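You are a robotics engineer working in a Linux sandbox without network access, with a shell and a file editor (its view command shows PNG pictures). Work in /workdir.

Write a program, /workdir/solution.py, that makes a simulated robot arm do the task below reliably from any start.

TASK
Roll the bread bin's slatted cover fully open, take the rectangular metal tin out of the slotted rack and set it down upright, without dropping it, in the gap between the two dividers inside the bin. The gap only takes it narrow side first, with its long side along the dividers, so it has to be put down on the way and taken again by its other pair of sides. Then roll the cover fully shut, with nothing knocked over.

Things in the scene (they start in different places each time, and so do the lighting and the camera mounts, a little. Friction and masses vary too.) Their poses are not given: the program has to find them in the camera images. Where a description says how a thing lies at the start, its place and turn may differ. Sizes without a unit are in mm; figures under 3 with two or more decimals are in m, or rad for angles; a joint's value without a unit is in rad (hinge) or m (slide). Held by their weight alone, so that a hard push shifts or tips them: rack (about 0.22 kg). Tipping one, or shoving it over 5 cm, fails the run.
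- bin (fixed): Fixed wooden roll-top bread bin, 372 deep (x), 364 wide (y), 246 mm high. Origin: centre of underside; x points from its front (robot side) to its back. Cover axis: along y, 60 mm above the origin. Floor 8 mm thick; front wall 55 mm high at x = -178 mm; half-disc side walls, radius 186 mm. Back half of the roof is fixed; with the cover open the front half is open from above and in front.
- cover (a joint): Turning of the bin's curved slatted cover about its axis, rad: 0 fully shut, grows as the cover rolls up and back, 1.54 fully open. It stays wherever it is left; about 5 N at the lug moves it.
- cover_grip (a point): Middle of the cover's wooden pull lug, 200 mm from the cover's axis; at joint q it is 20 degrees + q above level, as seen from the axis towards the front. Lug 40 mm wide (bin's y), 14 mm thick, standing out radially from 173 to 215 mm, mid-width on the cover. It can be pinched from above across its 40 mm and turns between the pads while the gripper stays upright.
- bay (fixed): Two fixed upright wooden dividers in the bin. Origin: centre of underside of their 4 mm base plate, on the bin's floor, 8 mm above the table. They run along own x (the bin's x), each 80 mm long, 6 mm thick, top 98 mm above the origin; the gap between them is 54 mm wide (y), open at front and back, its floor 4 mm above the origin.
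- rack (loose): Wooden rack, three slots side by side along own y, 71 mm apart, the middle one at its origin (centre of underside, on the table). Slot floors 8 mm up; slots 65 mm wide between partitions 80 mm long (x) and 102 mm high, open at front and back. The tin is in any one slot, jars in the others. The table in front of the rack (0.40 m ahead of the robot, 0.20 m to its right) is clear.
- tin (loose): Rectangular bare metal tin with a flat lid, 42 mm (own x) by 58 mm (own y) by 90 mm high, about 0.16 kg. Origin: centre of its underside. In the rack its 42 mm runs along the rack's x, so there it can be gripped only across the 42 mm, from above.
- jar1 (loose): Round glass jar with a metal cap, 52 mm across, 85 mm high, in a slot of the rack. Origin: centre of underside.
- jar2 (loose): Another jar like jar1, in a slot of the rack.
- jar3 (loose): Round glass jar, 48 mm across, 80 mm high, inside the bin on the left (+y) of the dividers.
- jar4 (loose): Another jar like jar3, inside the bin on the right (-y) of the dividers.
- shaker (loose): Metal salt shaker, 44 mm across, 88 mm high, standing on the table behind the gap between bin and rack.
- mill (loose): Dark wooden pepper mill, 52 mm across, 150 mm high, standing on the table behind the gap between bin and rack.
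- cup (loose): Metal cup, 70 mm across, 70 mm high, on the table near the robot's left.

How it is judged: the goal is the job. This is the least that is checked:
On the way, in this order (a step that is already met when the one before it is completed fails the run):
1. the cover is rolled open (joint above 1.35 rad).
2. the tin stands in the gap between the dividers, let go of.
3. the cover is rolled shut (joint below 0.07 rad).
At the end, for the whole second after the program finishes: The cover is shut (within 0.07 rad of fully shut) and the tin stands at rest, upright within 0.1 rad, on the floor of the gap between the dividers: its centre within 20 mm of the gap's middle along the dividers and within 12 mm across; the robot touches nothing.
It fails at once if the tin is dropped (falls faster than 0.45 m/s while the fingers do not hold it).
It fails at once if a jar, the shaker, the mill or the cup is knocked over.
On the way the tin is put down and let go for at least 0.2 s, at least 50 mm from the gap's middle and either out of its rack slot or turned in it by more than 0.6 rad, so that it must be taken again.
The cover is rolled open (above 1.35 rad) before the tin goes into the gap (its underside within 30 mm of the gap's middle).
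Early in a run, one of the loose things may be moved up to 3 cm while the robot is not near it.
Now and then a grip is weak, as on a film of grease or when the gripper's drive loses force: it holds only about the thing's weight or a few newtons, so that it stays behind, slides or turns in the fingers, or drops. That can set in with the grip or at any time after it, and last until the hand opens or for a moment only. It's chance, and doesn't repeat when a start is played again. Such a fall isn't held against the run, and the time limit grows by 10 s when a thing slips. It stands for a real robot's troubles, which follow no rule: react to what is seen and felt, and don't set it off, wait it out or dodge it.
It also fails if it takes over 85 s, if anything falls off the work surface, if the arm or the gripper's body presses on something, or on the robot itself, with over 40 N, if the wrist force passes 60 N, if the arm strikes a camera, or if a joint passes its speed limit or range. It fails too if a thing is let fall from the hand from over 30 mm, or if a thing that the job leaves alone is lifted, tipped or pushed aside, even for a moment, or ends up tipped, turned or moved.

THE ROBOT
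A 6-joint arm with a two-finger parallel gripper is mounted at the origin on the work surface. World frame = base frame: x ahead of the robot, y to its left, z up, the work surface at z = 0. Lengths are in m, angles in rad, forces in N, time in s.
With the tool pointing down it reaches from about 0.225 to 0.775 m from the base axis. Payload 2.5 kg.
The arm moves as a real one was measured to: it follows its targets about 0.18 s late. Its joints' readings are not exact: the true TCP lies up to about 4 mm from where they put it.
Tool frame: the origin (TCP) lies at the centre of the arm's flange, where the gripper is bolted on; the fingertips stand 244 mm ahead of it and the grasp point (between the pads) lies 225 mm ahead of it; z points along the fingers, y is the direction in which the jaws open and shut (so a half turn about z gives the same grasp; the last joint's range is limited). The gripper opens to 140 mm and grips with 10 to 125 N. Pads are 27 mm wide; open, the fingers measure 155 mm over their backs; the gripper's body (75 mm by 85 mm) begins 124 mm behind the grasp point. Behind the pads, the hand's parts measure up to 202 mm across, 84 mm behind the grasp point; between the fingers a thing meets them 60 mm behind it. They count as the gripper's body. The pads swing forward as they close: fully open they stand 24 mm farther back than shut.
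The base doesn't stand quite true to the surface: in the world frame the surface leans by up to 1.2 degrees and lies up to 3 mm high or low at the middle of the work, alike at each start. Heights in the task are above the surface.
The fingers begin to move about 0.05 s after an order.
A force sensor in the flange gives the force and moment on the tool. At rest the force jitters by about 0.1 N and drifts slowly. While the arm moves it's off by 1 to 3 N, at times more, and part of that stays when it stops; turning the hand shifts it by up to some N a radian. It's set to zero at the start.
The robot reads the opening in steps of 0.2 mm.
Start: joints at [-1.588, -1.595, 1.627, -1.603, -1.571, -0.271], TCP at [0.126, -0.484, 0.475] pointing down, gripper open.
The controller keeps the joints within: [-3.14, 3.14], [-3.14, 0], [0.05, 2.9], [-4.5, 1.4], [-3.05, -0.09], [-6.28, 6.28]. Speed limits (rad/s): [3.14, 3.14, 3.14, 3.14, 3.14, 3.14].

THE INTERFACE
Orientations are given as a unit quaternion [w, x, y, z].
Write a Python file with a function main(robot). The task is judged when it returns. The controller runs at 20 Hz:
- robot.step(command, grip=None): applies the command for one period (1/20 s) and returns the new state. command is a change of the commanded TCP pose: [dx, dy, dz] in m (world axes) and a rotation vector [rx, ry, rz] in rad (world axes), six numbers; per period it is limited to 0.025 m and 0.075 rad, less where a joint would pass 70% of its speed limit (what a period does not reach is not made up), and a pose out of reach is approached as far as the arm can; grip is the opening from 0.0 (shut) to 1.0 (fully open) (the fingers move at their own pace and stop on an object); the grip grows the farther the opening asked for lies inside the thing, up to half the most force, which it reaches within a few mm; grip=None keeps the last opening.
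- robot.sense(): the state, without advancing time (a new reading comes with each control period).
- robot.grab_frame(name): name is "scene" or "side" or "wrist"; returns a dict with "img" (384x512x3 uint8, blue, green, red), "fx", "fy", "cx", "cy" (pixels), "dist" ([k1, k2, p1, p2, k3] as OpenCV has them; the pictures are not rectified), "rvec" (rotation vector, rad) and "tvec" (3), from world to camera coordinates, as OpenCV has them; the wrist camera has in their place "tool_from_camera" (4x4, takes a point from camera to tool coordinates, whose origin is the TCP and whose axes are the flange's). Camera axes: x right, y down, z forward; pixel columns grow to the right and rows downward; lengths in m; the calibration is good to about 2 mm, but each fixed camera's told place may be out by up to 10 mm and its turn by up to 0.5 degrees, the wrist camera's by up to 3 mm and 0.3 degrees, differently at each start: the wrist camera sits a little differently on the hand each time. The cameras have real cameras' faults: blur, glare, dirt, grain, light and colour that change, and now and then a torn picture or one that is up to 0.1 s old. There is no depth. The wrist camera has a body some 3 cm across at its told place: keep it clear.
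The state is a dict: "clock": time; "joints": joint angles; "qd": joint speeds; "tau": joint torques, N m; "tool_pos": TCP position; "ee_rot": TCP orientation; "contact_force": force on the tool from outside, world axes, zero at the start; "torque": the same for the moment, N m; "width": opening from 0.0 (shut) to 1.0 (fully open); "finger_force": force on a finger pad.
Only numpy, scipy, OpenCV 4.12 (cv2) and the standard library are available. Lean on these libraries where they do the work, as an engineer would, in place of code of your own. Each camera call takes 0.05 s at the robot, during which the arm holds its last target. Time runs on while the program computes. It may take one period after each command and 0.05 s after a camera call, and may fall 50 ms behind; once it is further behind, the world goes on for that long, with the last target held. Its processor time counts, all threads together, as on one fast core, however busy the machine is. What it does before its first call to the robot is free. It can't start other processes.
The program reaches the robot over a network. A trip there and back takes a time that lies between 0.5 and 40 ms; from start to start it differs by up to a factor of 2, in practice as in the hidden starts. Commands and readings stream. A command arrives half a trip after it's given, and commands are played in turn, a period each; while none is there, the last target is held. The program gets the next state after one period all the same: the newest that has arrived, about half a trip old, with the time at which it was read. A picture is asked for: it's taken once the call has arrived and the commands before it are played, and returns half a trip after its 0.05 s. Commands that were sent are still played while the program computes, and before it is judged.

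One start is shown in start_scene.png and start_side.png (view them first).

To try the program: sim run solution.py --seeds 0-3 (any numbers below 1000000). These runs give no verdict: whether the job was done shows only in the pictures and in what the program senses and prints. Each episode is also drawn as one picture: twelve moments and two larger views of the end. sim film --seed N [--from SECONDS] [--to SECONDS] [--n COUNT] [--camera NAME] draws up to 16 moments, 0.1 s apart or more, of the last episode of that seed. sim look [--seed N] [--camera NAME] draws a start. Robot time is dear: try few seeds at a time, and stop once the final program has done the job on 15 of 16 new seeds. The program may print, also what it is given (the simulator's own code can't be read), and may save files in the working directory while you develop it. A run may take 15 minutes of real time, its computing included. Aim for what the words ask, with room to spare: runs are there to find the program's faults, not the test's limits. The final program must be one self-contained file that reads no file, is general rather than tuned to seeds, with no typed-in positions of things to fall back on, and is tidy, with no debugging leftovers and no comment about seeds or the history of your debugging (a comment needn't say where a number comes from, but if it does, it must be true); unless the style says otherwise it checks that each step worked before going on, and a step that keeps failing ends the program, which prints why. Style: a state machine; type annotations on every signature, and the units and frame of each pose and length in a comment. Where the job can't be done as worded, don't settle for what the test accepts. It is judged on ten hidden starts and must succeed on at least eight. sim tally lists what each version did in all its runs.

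```bash
cd /workdir; ls -la; sim --help; nproc; python3 -c "import scipy,numpy;print(scipy.__version__,numpy.__version__)"; python3 --version
```

View /workdir/start_scene.png

View /workdir/start_side.png

```text
total 728
drwxr-xr-x  3 agent agent   4096 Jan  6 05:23 .
drwxr-xr-x 23 root  root    4096 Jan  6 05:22 ..
drwxr-xr-x  2 agent agent   4096 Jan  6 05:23 pics
-rw-r--r--  1 agent agent 440511 Jan  1  1970 start_scene.png
-rw-r--r--  1 agent agent 289157 Jan  1  1970 start_side.png
usage: sim [-h] {run,look,film,tally} ...

positional arguments:
  {run,look,film,tally}

options:
  -h, --help            show this help message and exit
4
1.16.1 2.3.5
Python 3.13.15
```

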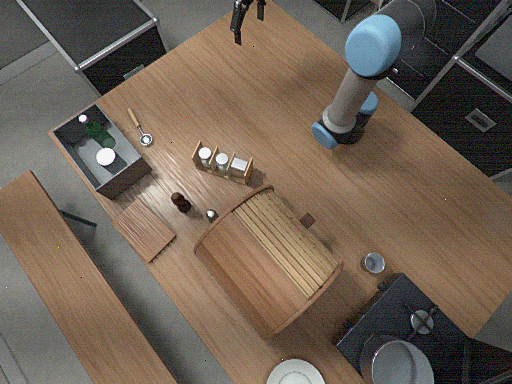

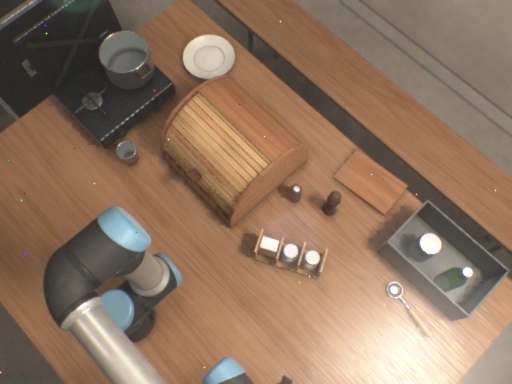

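```bash
cd /workdir; for c in run look film tally; do sim $c --help; done; ls pics; sim tally
```

```text
usage: sim run [-h] [--seeds SEEDS] [--film] program

positional arguments:
  program

options:
  -h, --help     show this help message and exit
  --seeds SEEDS
  --film
usage: sim look [-h] [--seed SEED] [--camera CAMERA]

options:
  -h, --help       show this help message and exit
  --seed SEED
  --camera CAMERA
usage: sim film [-h] [--seed SEED] [--from START] [--to STOP] [--n N]
                [--camera CAMERA]

options:
  -h, --help       show this help message and exit
  --seed SEED
  --from START
  --to STOP
  --n N
  --camera CAMERA
usage: sim tally [-h] [program]

positional arguments:
  program

options:
  -h, --help  show this help message and exit
no runs yet
```

```bash
cd /workdir; for s in 1 2 3 4 5 6; do sim look --seed $s; done; sim look --seed 1 --camera wrist; ls pics
```

```text
picture: /workdir/pics/look_1.png
picture: /workdir/pics/look_2.png
picture: /workdir/pics/look_3.png
picture: /workdir/pics/look_4.png
picture: /workdir/pics/look_5.png
picture: /workdir/pics/look_6.png
picture: /workdir/pics/look_7.png
look_1.png
look_2.png
look_3.png
look_4.png
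look_5.png
look_6.png
look_7.png
```

```bash
cd /workdir; python3 -c "
import cv2,numpy as np
ims=[cv2.imread(f'pics/look_{i}.png') for i in range(1,8)]
print([i.shape for i in ims])
cv2.imwrite('m.png',np.vstack([np.hstack(ims[0:3]),np.hstack(ims[3:6])]))
"
```

View /workdir/m.png

View /workdir/pics/look_7.png

```text
[(384, 512, 3), (384, 512, 3), (384, 512, 3), (384, 512, 3), (384, 512, 3), (384, 512, 3), (384, 512, 3)]
```

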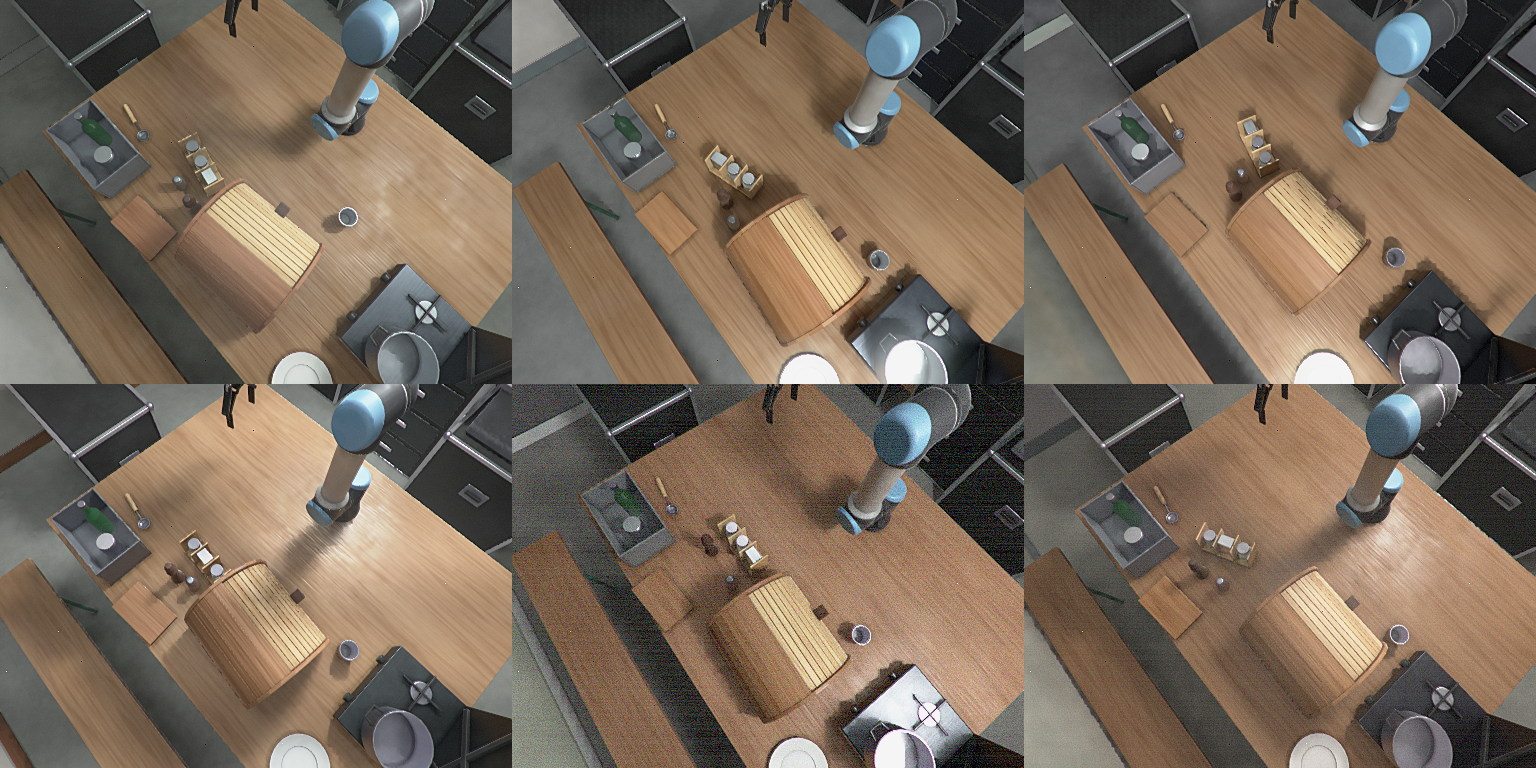

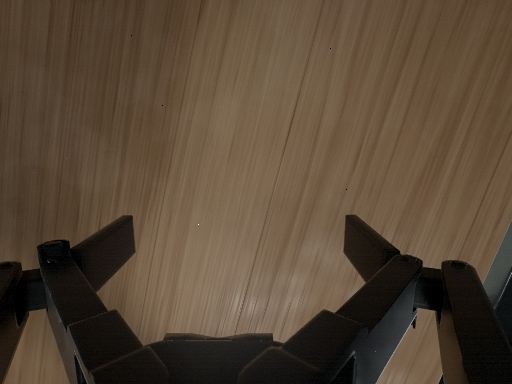

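```bash
cd /workdir; mkdir -p data; cat > p0.py <<'E'
import numpy as np, pickle
def main(robot):
    np.set_printoptions(precision=4,suppress=True)
    print(robot.sense())
    out={}
    for n in ("scene","side","wrist"):
        f=robot.grab_frame(n); out[n]=f
        print(n,{k:v for k,v in f.items() if k!='img'})
    pickle.dump(out,open('data/p0.pkl','wb'))
E
sim run p0.py --seeds 1
```

```text
seed 1: ran (1.45 s)
  peaks (forces smoothed over 0.04 s; joint_speed as a share of its limit): {'wrist_N': 0.02, 'joint_speed': 0.0}
  printed:
    {'clock': 0.0, 'joints': array([-1.5883, -1.5945,  1.6272, -1.6035, -1.5708, -0.2713]), 'qd': array([-0.0005,  0.0003, -0.0029,  0.0008,  0.0012,  0.0019]), 'tau': array([  0.0874, -23.2543, -23.6492,  -2.5979,  -0.0045,   0.0038]), 'tool_pos': array([ 0.1255, -0.484 ,  0.4751]), 'ee_rot': array([ 0.    ,  0.7909, -0.6119, -0.    ]), 'contact_force': array([0., 0., 0.]), 'torque': array([0.0086, 0.0057, 0.0032]), 'finger_force': 0.0, 'width': 1.0000714285714285}
    scene {'fx': 293.384, 'fy': 293.432, 'cx': 256.524, 'cy': 185.292, 'dist': array([-0.0328,  0.0366, -0.0002,  0.    , -0.0126]), 'rvec': array([ 1.1138,  2.7992, -0.431 ]), 'tvec': array([ 0.3835, -0.2826,  1.2357])}
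    side {'fx': 473.4933333333333, 'fy': 473.4933333333333, 'cx': 251.12666666666664, 'cy': 210.38, 'dist': array([0.0107, 0.    , 0.    , 0.    , 0.    ]), 'rvec': array([ 2.623 , -1.1205,  0.1864]), 'tvec': array([-0.3783,  0.3641,  1.5063])}
    wrist {'fx': 314.35200000000003, 'fy': 313.88000000000005, 'cx': 254.164, 'cy': 194.34, 'dist': array([-0.0512,  0.0624,  0.0004,  0.0016, -0.0219]), 'tool_from_camera': array([[ 0.0003, -0.9799, -0.1996,  0.0655],
           [ 1.    ,  0.0006, -0.0013,  0.0075],
           [ 0.0014, -0.1996,  0.9799,  0.0205],
           [ 0.    ,  0.    ,  0.    ,  1.    ]])}
1 run
```

```bash
cd /workdir; cat > t0.py <<'E'
import pickle,cv2,numpy as np
d=pickle.load(open('data/p0.pkl','rb'))
def top(f,z,img=None):
    K=np.array([[f['fx'],0,f['cx']],[0,f['fy'],f['cy']],[0,0,1]])
    xs=np.arange(0.95,0.15,-0.002);ys=np.arange(0.55,-0.5,-0.002)
    X,Y=np.meshgrid(xs,ys,indexing='ij')
    P=np.stack([X,Y,0*X+z],-1).reshape(-1,3)
    uv=cv2.projectPoints(P,f['rvec'],f['tvec'],K,f['dist'])[0].reshape(*X.shape,2).astype(np.float32)
    o=cv2.remap(f['img'] if img is None else img,uv[...,0],uv[...,1],cv2.INTER_CUBIC)
    for x in np.arange(.2,.95,.1):
        for y in np.arange(-.4,.55,.1): cv2.circle(o,(int((0.55-y)/.002),int((.95-x)/.002)),1,(255,0,0),-1)
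    return o
for n in('scene','side'):
    R=cv2.Rodrigues(d[n]['rvec'])[0];print(-R.T@d[n]['tvec'])
r=[top(d['scene'],.1),top(d['side'],.1)]+[top(d['scene'],.1,cv2.imread(f'pics/look_{i}.png')) for i in range(2,6)]
cv2.imwrite('m.png',np.vstack([np.hstack(r[:3]),np.hstack(r[3:])]))
E
python3 t0.py
```

View /workdir/m.png

```text
[0.70436766 0.20968864 1.10169868]
[ 0.16965831 -0.34447515  1.54830491]
```

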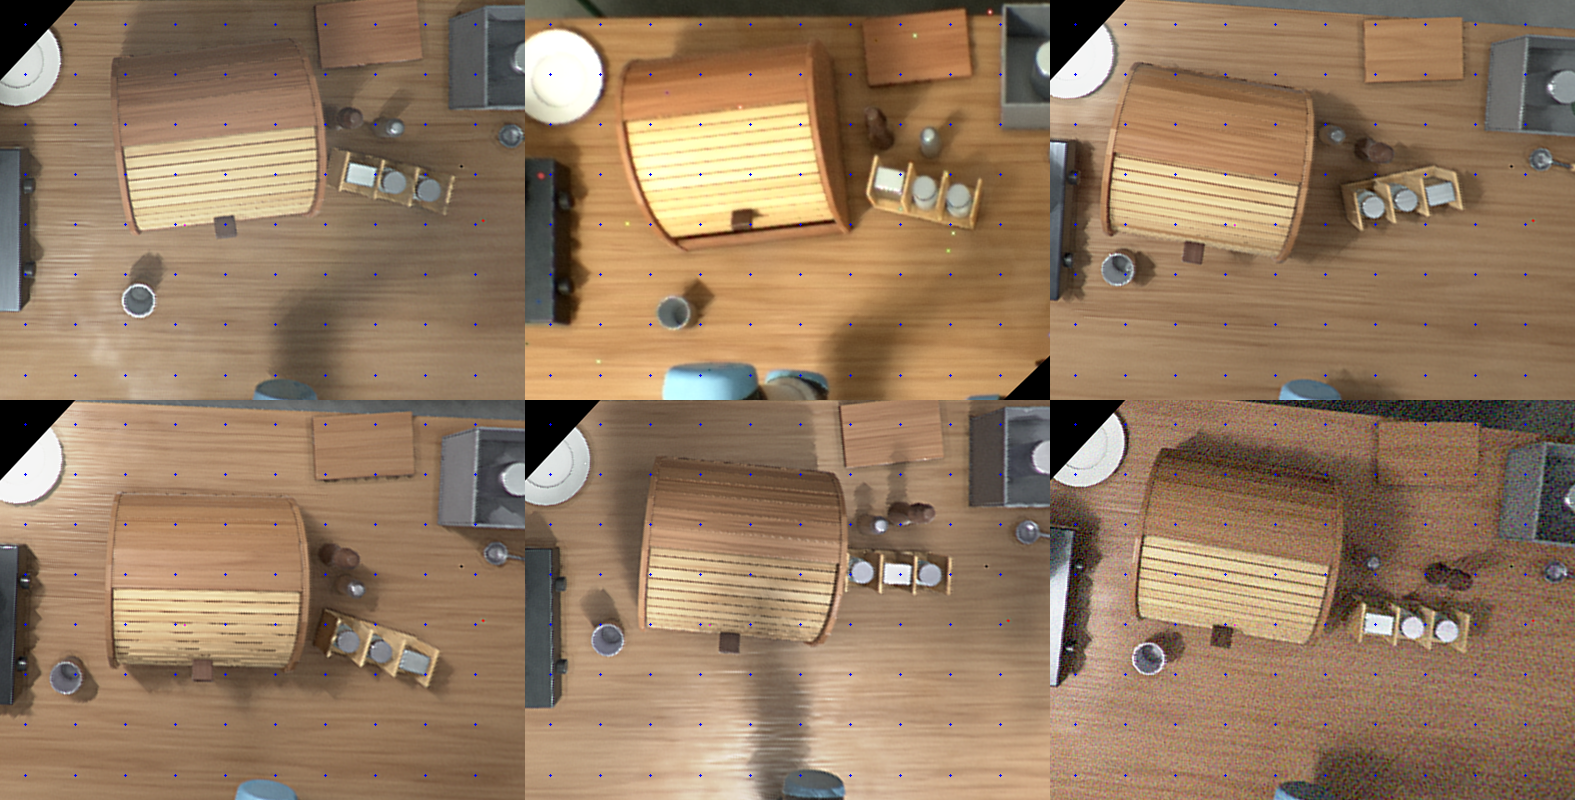

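```bash
cd /workdir; cat > p1.py <<'E'
import numpy as np, pickle, time, os
from scipy.spatial.transform import Rotation as Ro
def down(y): return Ro.from_euler('z',y)*Ro.from_euler('x',np.pi)
def main(robot):
    np.set_printoptions(precision=4,suppress=True)
    s=robot.sense(); p=s['tool_pos'].copy(); R=Ro.from_quat(s['ee_rot'],scalar_first=True)
    yaw=np.arctan2(*R.as_matrix()[[1,0],0])
    out=[];log=[]
    for n in ("scene","side"):
        out.append((n,robot.grab_frame(n),robot.sense()))
    c=np.r_[p,yaw]
    H=np.pi/2
    for g in [(0.45,-0.2,0.55,-H),(0.53,-0.2,0.42,-H),(0.45,-0.2,0.45,-2*H),(0.45,0.15,0.58,-2*H),(0.38,0.15,0.45,-2*H),(0.5,0.15,0.58,-H),(0.55,0.15,0.58,0)]:
        g=np.array(g);d=g-c
        n=int(max(np.linalg.norm(d[:3])/0.018,abs(d[3])/0.065)*1.57)+2
        c0=c.copy()
        for i in range(1,n+13):
            t=c0+d*(1-np.cos(np.pi*min(i/n,1)))/2
            Rn=down(t[3])
            s=robot.step(np.r_[t[:3]-c[:3],(Rn*R.inv()).as_rotvec()]);c=t;R=Rn
            log.append((c.copy(),s))
        print(s['clock'],s['tool_pos']-c[:3],(Ro.from_quat(s['ee_rot'],scalar_first=True)*R.inv()).as_rotvec(),s['contact_force'],s['joints'])
        for k in range(2): out.append(('wrist',robot.grab_frame('wrist'),robot.sense()))
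    for gr in (0.6,0.3,0.0):
        for i in range(16): s=robot.step(np.zeros(6),gr); log.append((c.copy(),s))
        out.append(('wrist',robot.grab_frame('wrist'),robot.sense()))
    k=len(os.listdir('data'))
    pickle.dump((out,log),open('data/p1_%d.pkl'%int(abs(out[0][1]['tvec'][0])*1e6),'wb'))
E
sim run p1.py --seeds 1,4,5; ls data
```

```text
seed 1: ran (19.87 s)
  peaks (forces smoothed over 0.04 s; joint_speed as a share of its limit): {'wrist_N': 1.43, 'joint_speed': 0.4}
  printed:
    2.7 [-0. -0. -0.] [-0. -0.  0.] [-1.5803  0.3953 -0.443 ] [-0.6939 -1.6018  1.4426 -1.4115 -1.5708  0.8769]
    4.15 [-0.  0.  0.] [0. 0. 0.] [-1.2046  0.2522  0.0656] [-0.5997 -1.4208  1.5828 -1.7328 -1.5708  0.9711]
    6.8083 [ 0. -0. -0.] [ 0.     -0.      0.0001] [-6.7499  3.0386 -0.1671] [-0.6938 -1.6092  1.7056 -1.6672 -1.5708  2.4477]
    9.2083 [ 0. -0. -0.] [-0. -0.  0.] [-7.9483  2.004   0.1139] [ 0.0353 -1.6317  1.3928 -1.332  -1.5708  3.1769]
    10.6083 [0.     0.     0.0001] [ 0. -0.  0.] [-6.9897  2.9691  0.4928] [ 0.0418 -1.8211  1.8842 -1.634  -1.5708  3.1834]
    13.2583 [-0.  0. -0.] [ 0.     -0.     -0.0001] [-0.9063 -0.3217 -0.186 ] [ 0.0319 -1.5152  1.2767 -1.3323 -1.5708  1.6027]
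    15.9167 [-0.  0. -0.] [ 0.      0.     -0.0001] [ 1.1579  6.6444 -0.4697] [ 0.029  -1.3941  1.1399 -1.3166 -1.5708  0.0291]
seed 4: ran (19.87 s)
  peaks (forces smoothed over 0.04 s; joint_speed as a share of its limit): {'wrist_N': 1.44, 'joint_speed': 0.4}
  printed:
    2.7 [-0. -0. -0.] [-0. -0.  0.] [-0.4033  1.2805  0.2226] [-0.6939 -1.6018  1.4426 -1.4115 -1.5708  0.8769]
    4.1583 [-0. -0.  0.] [0. 0. 0.] [-0.1245  1.4985  0.2494] [-0.5997 -1.4208  1.5828 -1.7328 -1.5708  0.9711]
    6.8083 [ 0.  0. -0.] [0.     0.     0.0001] [2.8028 5.5461 0.4613] [-0.6938 -1.6092  1.7056 -1.6672 -1.5708  2.4477]
    9.2083 [-0. -0. -0.] [ 0. -0.  0.] [2.5651 5.4645 0.6957] [ 0.0353 -1.6317  1.3928 -1.332  -1.5708  3.1769]
    10.6083 [0. 0. 0.] [-0.  0.  0.] [2.1724 6.1907 1.0938] [ 0.0418 -1.8211  1.8842 -1.634  -1.5708  3.1834]
    13.2667 [-0. -0. -0.] [ 0.      0.     -0.0001] [-0.4477  1.4742  0.5085] [ 0.0318 -1.5152  1.2767 -1.3323 -1.5708  1.6028]
    15.9167 [-0. -0.  0.] [-0.     -0.     -0.0001] [ 4.873  -1.1398  0.4178] [ 0.029  -1.3941  1.1399 -1.3166 -1.5708  0.0291]
seed 5: ran (19.87 s)
  peaks (forces smoothed over 0.04 s; joint_speed as a share of its limit): {'wrist_N': 1.43, 'joint_speed': 0.4}
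  printed:
    2.7 [-0. -0. -0.] [0. 0. 0.] [ 0.9151 -0.7492  0.3565] [-0.6939 -1.6018  1.4426 -1.4115 -1.5708  0.8769]
    4.15 [-0. -0.  0.] [ 0.  0. -0.] [ 0.8097 -1.0288  0.6888] [-0.5997 -1.4208  1.5828 -1.7328 -1.5708  0.9711]
    6.8083 [-0. -0. -0.] [-0.     -0.      0.0001] [ 5.3349 -2.9084  0.1846] [-0.6938 -1.6092  1.7056 -1.6672 -1.5708  2.4477]
    9.2083 [ 0. -0. -0.] [-0. -0.  0.] [ 4.6624 -3.3272  0.2681] [ 0.0353 -1.6317  1.3928 -1.332  -1.5708  3.1769]
    10.6083 [0. 0. 0.] [-0.  0. -0.] [ 4.686  -2.6718 -0.1802] [ 0.0418 -1.8211  1.8843 -1.634  -1.5708  3.1834]
    13.2583 [-0. -0. -0.] [ 0.     -0.     -0.0001] [ 1.0861 -0.3746 -0.5484] [ 0.0318 -1.5152  1.2767 -1.3323 -1.5708  1.6028]
    15.9167 [ 0. -0. -0.] [-0.      0.     -0.0001] [-2.2386 -3.5873 -0.1185] [ 0.029  -1.3941  1.1399 -1.3166 -1.5708  0.0291]
seed 1 drawn, picture: /workdir/pics/film_4_1.png
seed 4 drawn, picture: /workdir/pics/film_4_4.png
seed 5 drawn, picture: /workdir/pics/film_4_5.png
3 run
p0.pkl
p1_363392.pkl
p1_383501.pkl
p1_446143.pkl
```

```bash
cd /workdir; cat > t1.py <<'E'
import pickle,cv2,numpy as np,glob
for k,fn in enumerate(sorted(glob.glob('data/p1_*'))):
    o,log=pickle.load(open(fn,'rb'))
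    ims=[o[i][1]['img'] for i in (2,4,6,8,10,12,14,17,18)]
    cv2.imwrite(f'm{k}.png',np.vstack([np.hstack(ims[i:i+3]) for i in (0,3,6)]))
    print(o[2][1]['tool_from_camera'])
np.set_printoptions(precision=4,suppress=True)
for c,s in log[54:84]: print(s['clock'],c[:3],s['tool_pos'],s['contact_force'])
print([round(s['width'],3) for c,s in log[-48:]]);print([round(s['finger_force'],1) for c,s in log[-48:]])
E
python3 t1.py
```

View /workdir/m0.png

View /workdir/m1.png

View /workdir/m2.png

```text
[[ 3.47229682e-04 -9.79880248e-01 -1.99586017e-01  6.54728783e-02]
 [ 9.99998912e-01  6.26328820e-04 -1.33525354e-03  7.54478066e-03]
 [ 1.43339505e-03 -1.99585336e-01  9.79879400e-01  2.05492998e-02]
 [ 0.00000000e+00  0.00000000e+00  0.00000000e+00  1.00000000e+00]]
[[ 3.47229682e-04 -9.79880248e-01 -1.99586017e-01  6.54716345e-02]
 [ 9.99998912e-01  6.26328820e-04 -1.33525354e-03  7.54549830e-03]
 [ 1.43339505e-03 -1.99585336e-01  9.79879400e-01  2.05494062e-02]
 [ 0.00000000e+00  0.00000000e+00  0.00000000e+00  1.00000000e+00]]
[[ 3.47229682e-04 -9.79880248e-01 -1.99586017e-01  6.54675343e-02]
 [ 9.99998912e-01  6.26328820e-04 -1.33525354e-03  7.54659567e-03]
 [ 1.43339505e-03 -1.99585336e-01  9.79879400e-01  2.05476087e-02]
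 [ 0.00000000e+00  0.00000000e+00  0.00000000e+00  1.00000000e+00]]
2.95 [ 0.4576 -0.2     0.5376] [ 0.4506 -0.2     0.549 ] [ 1.1292 -0.1775  0.9878]
3.0 [ 0.4632 -0.2     0.5285] [ 0.452  -0.2     0.5469] [ 1.0301 -1.0925  0.945 ]
3.05 [ 0.47   -0.2     0.5175] [ 0.4545 -0.2     0.543 ] [ 0.2047 -0.6123  0.3629]
3.1 [ 0.4776 -0.2     0.5051] [ 0.4582 -0.2001  0.5371] [-0.2565  0.1018  1.9619]
3.15 [ 0.4858 -0.2     0.4918] [ 0.4631 -0.2002  0.5293] [ 0.4061 -1.3601  1.3896]
3.2 [ 0.4942 -0.2     0.4782] [ 0.4691 -0.2003  0.5198] [ 1.5902 -0.5861  1.8343]
3.25 [ 0.5024 -0.2     0.4649] [ 0.476  -0.2005  0.5088] [-0.2473  0.4615  2.2365]
3.3 [ 0.51   -0.2     0.4525] [ 0.4834 -0.2006  0.4968] [ 1.2293 -0.0316  3.0865]
3.35 [ 0.5168 -0.2     0.4415] [ 0.4911 -0.2007  0.4844] [ 1.5384 -0.2326  1.2848]
3.4 [ 0.5224 -0.2     0.4324] [ 0.4987 -0.2007  0.472 ] [ 1.047  -0.5263 -0.735 ]
3.45 [ 0.5265 -0.2     0.4256] [ 0.5059 -0.2007  0.4602] [ 0.0332 -0.949  -0.4481]
3.5 [ 0.5291 -0.2     0.4214] [ 0.5124 -0.2006  0.4495] [ 1.2295 -0.6663 -1.5027]
3.55 [ 0.53 -0.2   0.42] [ 0.5179 -0.2005  0.4402] [ 2.159  -1.3546 -0.7318]
3.6 [ 0.53 -0.2   0.42] [ 0.5222 -0.2004  0.433 ] [ 1.211   0.6711 -1.0879]
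3.65 [ 0.53 -0.2   0.42] [ 0.5252 -0.2003  0.4279] [ 1.6248  0.481  -1.7098]
3.7 [ 0.53 -0.2   0.42] [ 0.5271 -0.2002  0.4247] [ 1.7147 -0.0226 -0.2717]
3.75 [ 0.53 -0.2   0.42] [ 0.5283 -0.2001  0.4228] [ 0.758  -0.9444 -0.3622]
3.8 [ 0.53 -0.2   0.42] [ 0.529  -0.2001  0.4216] [ 1.2723 -1.2407  0.0382]
3.85 [ 0.53 -0.2   0.42] [ 0.5294 -0.2     0.4209] [ 0.5276 -1.2684  0.2061]
3.9 [ 0.53 -0.2   0.42] [ 0.5297 -0.2     0.4205] [ 0.6125 -0.3555  0.2063]
3.95 [ 0.53 -0.2   0.42] [ 0.5298 -0.2     0.4203] [ 0.2531 -0.6435  0.4356]
4.0 [ 0.53 -0.2   0.42] [ 0.5299 -0.2     0.4202] [ 0.8201 -0.6117  0.4903]
4.05 [ 0.53 -0.2   0.42] [ 0.5299 -0.2     0.4201] [ 0.869  -0.7263  0.7983]
4.1 [ 0.53 -0.2   0.42] [ 0.53   -0.2     0.4201] [ 0.8153 -0.6588  1.0763]
4.15 [ 0.53 -0.2   0.42] [ 0.53 -0.2   0.42] [ 0.8097 -1.0288  0.6888]
4.3083 [ 0.5299 -0.2     0.42  ] [ 0.53 -0.2   0.42] [ 0.551  -0.9062  0.7617]
4.3583 [ 0.5295 -0.2     0.4202] [ 0.53 -0.2   0.42] [ 0.6626 -0.6927  1.0715]
4.4083 [ 0.5288 -0.2     0.4204] [ 0.5299 -0.2     0.42  ] [ 1.2861 -0.5432  1.1702]
4.4583 [ 0.5279 -0.2     0.4208] [ 0.5297 -0.2     0.4201] [1.2538 0.5106 1.2537]
4.5083 [ 0.5268 -0.2     0.4212] [ 0.5293 -0.2     0.4202] [1.1082 0.0214 0.5588]
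[1.0, 0.929, 0.84, 0.751, 0.662, 0.603, 0.6, 0.6, 0.6, 0.6, 0.6, 0.6, 0.6, 0.6, 0.6, 0.6, 0.6, 0.529, 0.44, 0.351, 0.302, 0.299, 0.299, 0.299, 0.299, 0.299, 0.299, 0.299, 0.299, 0.299, 0.299, 0.299, 0.299, 0.228, 0.141, 0.052, 0.001, 0.0, 0.0, 0.0, 0.0, 0.0, 0.0, 0.0, 0.0, 0.0, 0.0, 0.0]
[0.0, 0.0, 0.0, 0.0, 0.0, 0.0, 0.0, 0.0, 0.0, 0.0, 0.0, 0.0, 0.0, 0.0, 0.0, 0.0, 0.0, 0.0, 0.0, 0.0, 0.0, 0.0, 0.0, 0.0, 0.0, 0.0, 0.0, 0.0, 0.0, 0.0, 0.0, 0.0, 0.0, 0.0, 0.0, 0.0, 0.0, 0.0, 0.0, 0.0, 0.0, 0.0, 0.0, 0.0, 0.0, 0.0, 0.0, 0.0]
```

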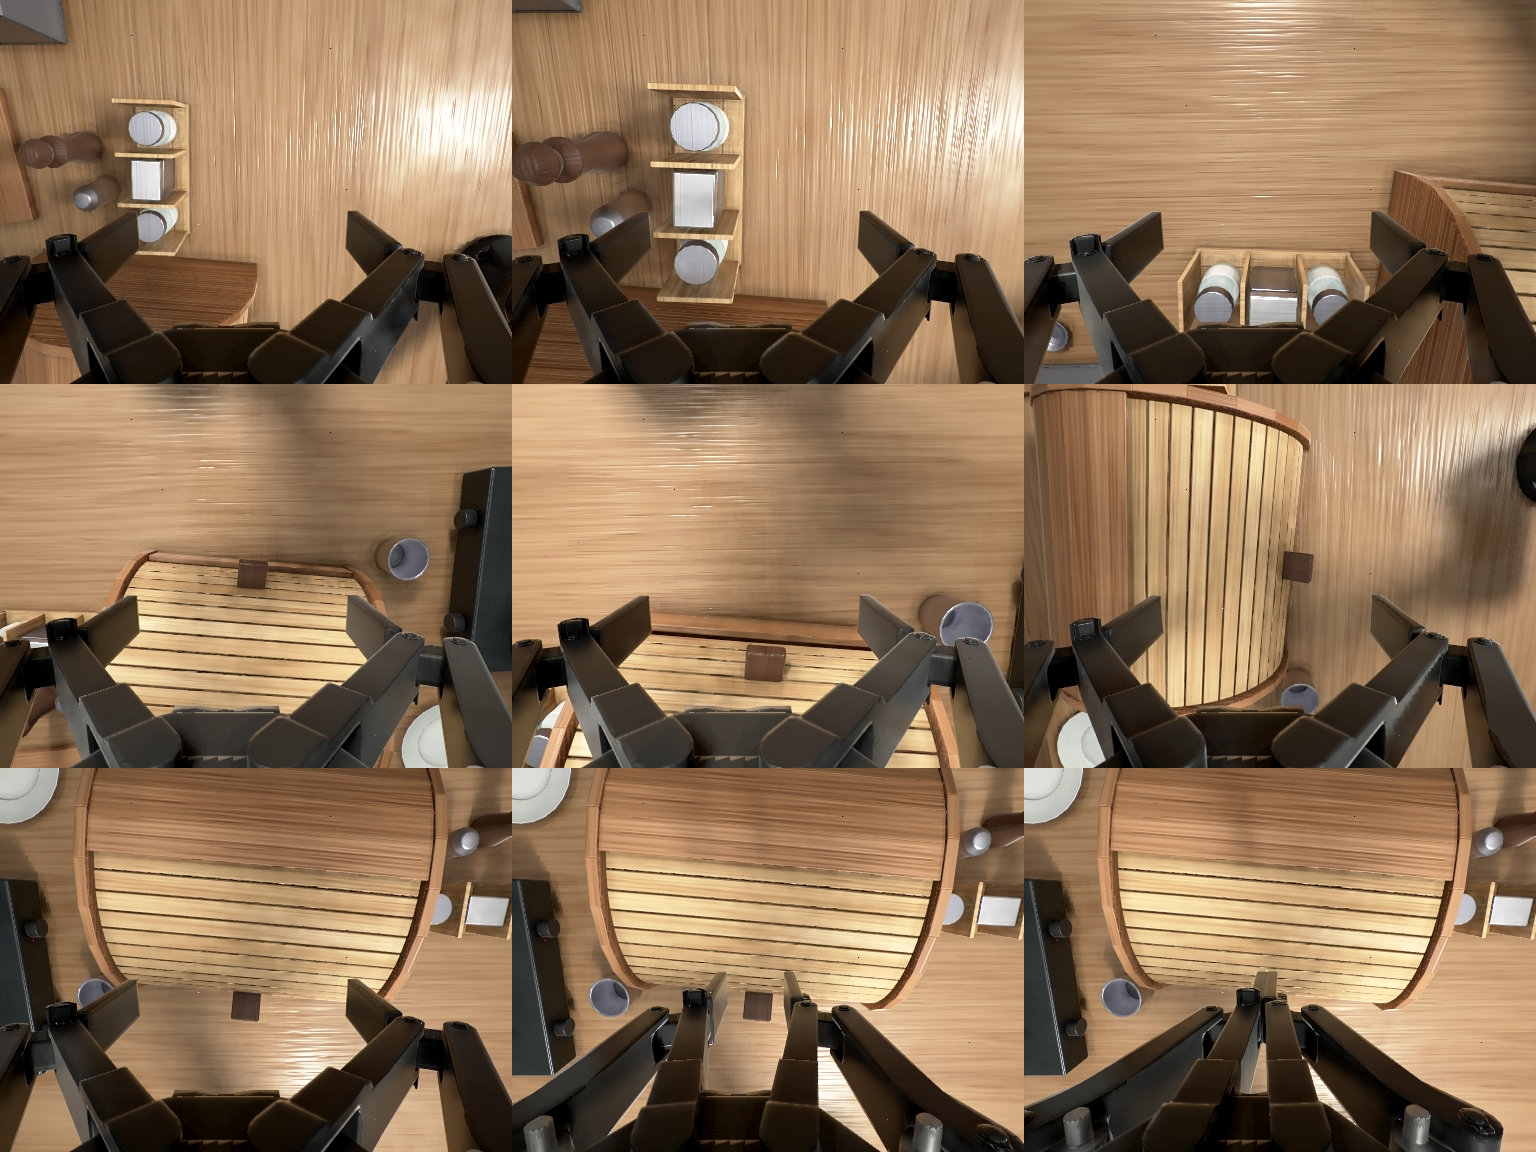

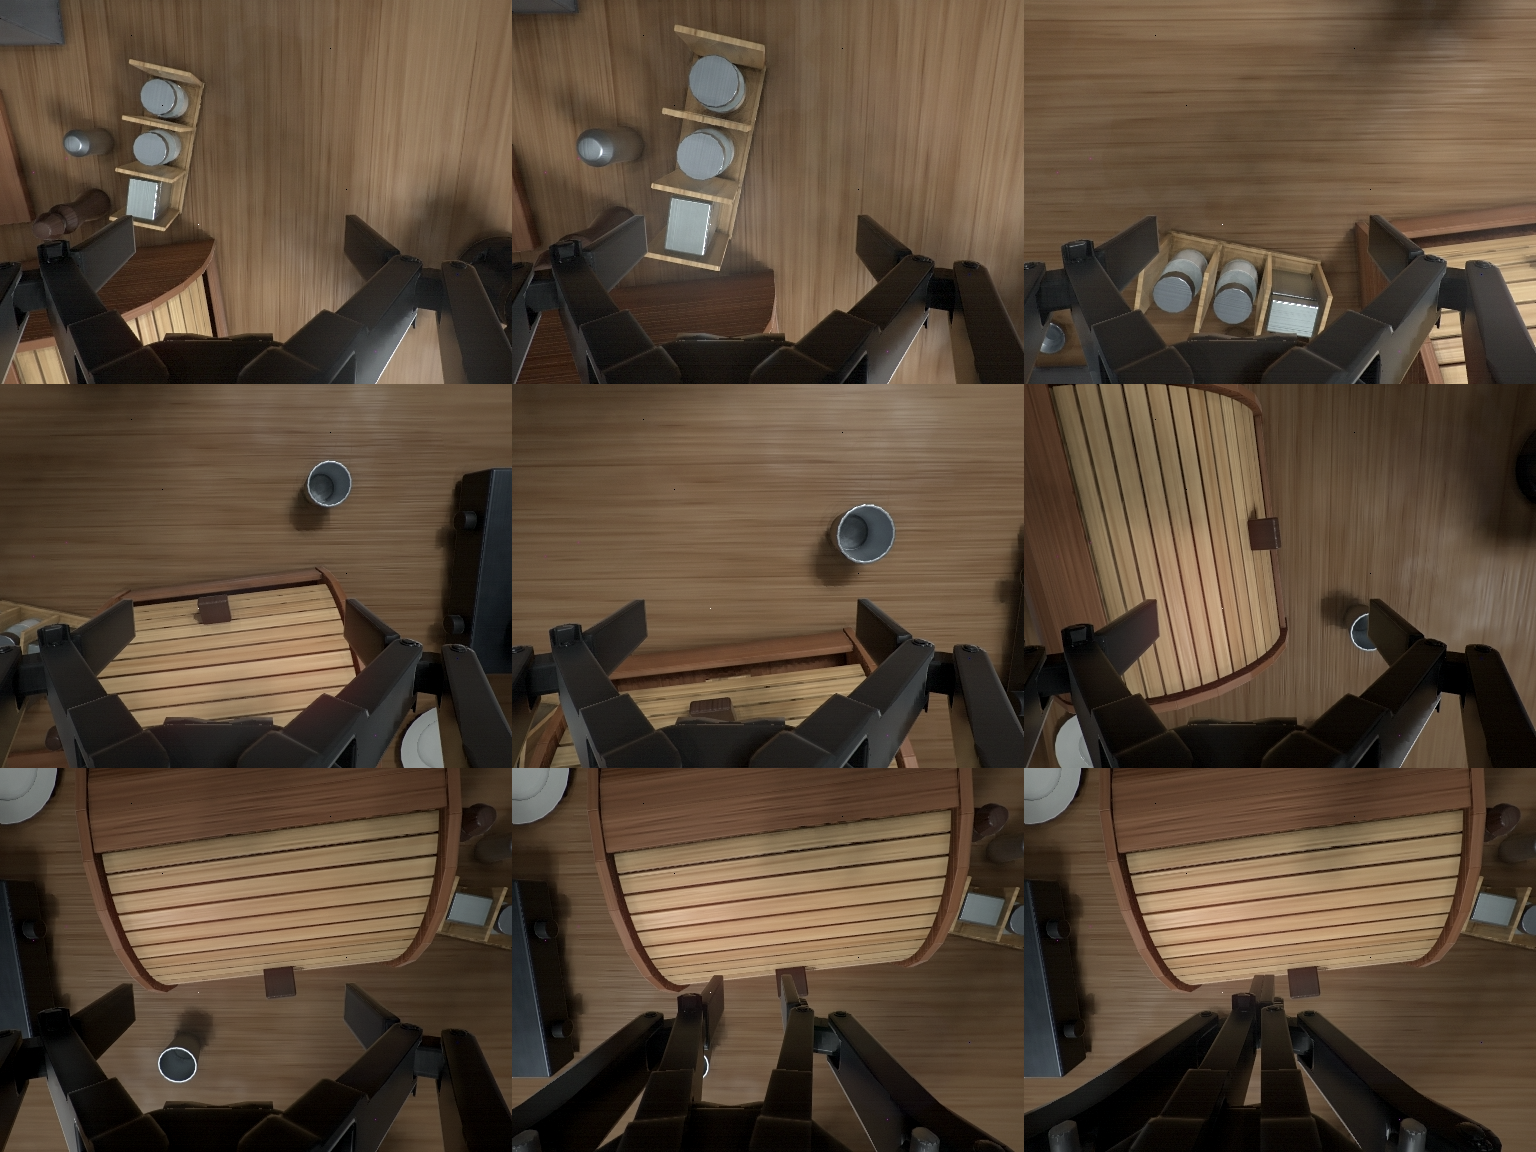

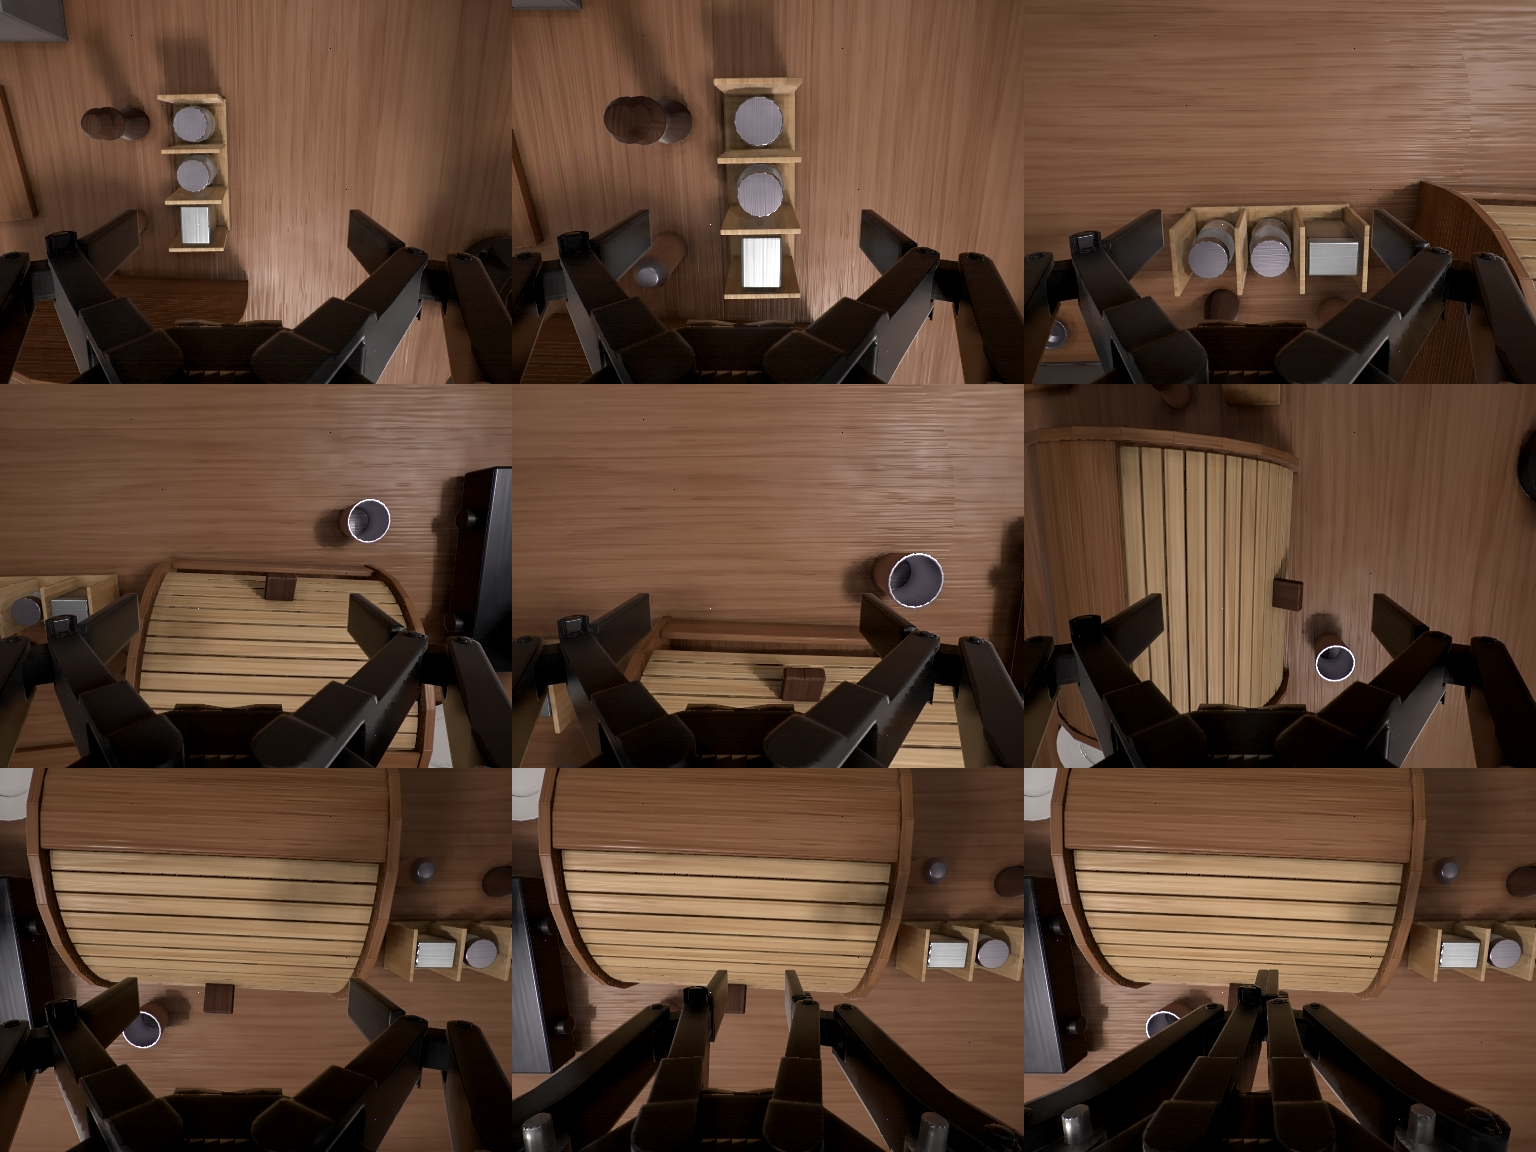

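```bash
cd /workdir; cat > t2.py <<'E'
import pickle,cv2,numpy as np,glob
rows=[]
for k,fn in enumerate(sorted(glob.glob('data/p1_*'))):
    o,log=pickle.load(open(fn,'rb'))
    def cr(i,x,y): return cv2.resize(o[i][1]['img'][y:y+90,x:x+100],None,fx=4,fy=4,interpolation=cv2.INTER_CUBIC)
    t=[(135,155),(130,180),(200,215)][k]; l=[(200,185),(230,170),(170,185)][k]
    rows.append(np.hstack([cr(4,*t),cr(14,*l),cr(2,60,195),cr(2,330,195)]))
cv2.imwrite('m.png',np.vstack(rows))
o,log=pickle.load(open(sorted(glob.glob('data/p1_*'))[1],'rb'))
cv2.imwrite('m0.png',cv2.resize(o[14][1]['img'],None,fx=3,fy=3,interpolation=cv2.INTER_CUBIC))
E
python3 t2.py
```

View /workdir/m.png

View /workdir/m0.png

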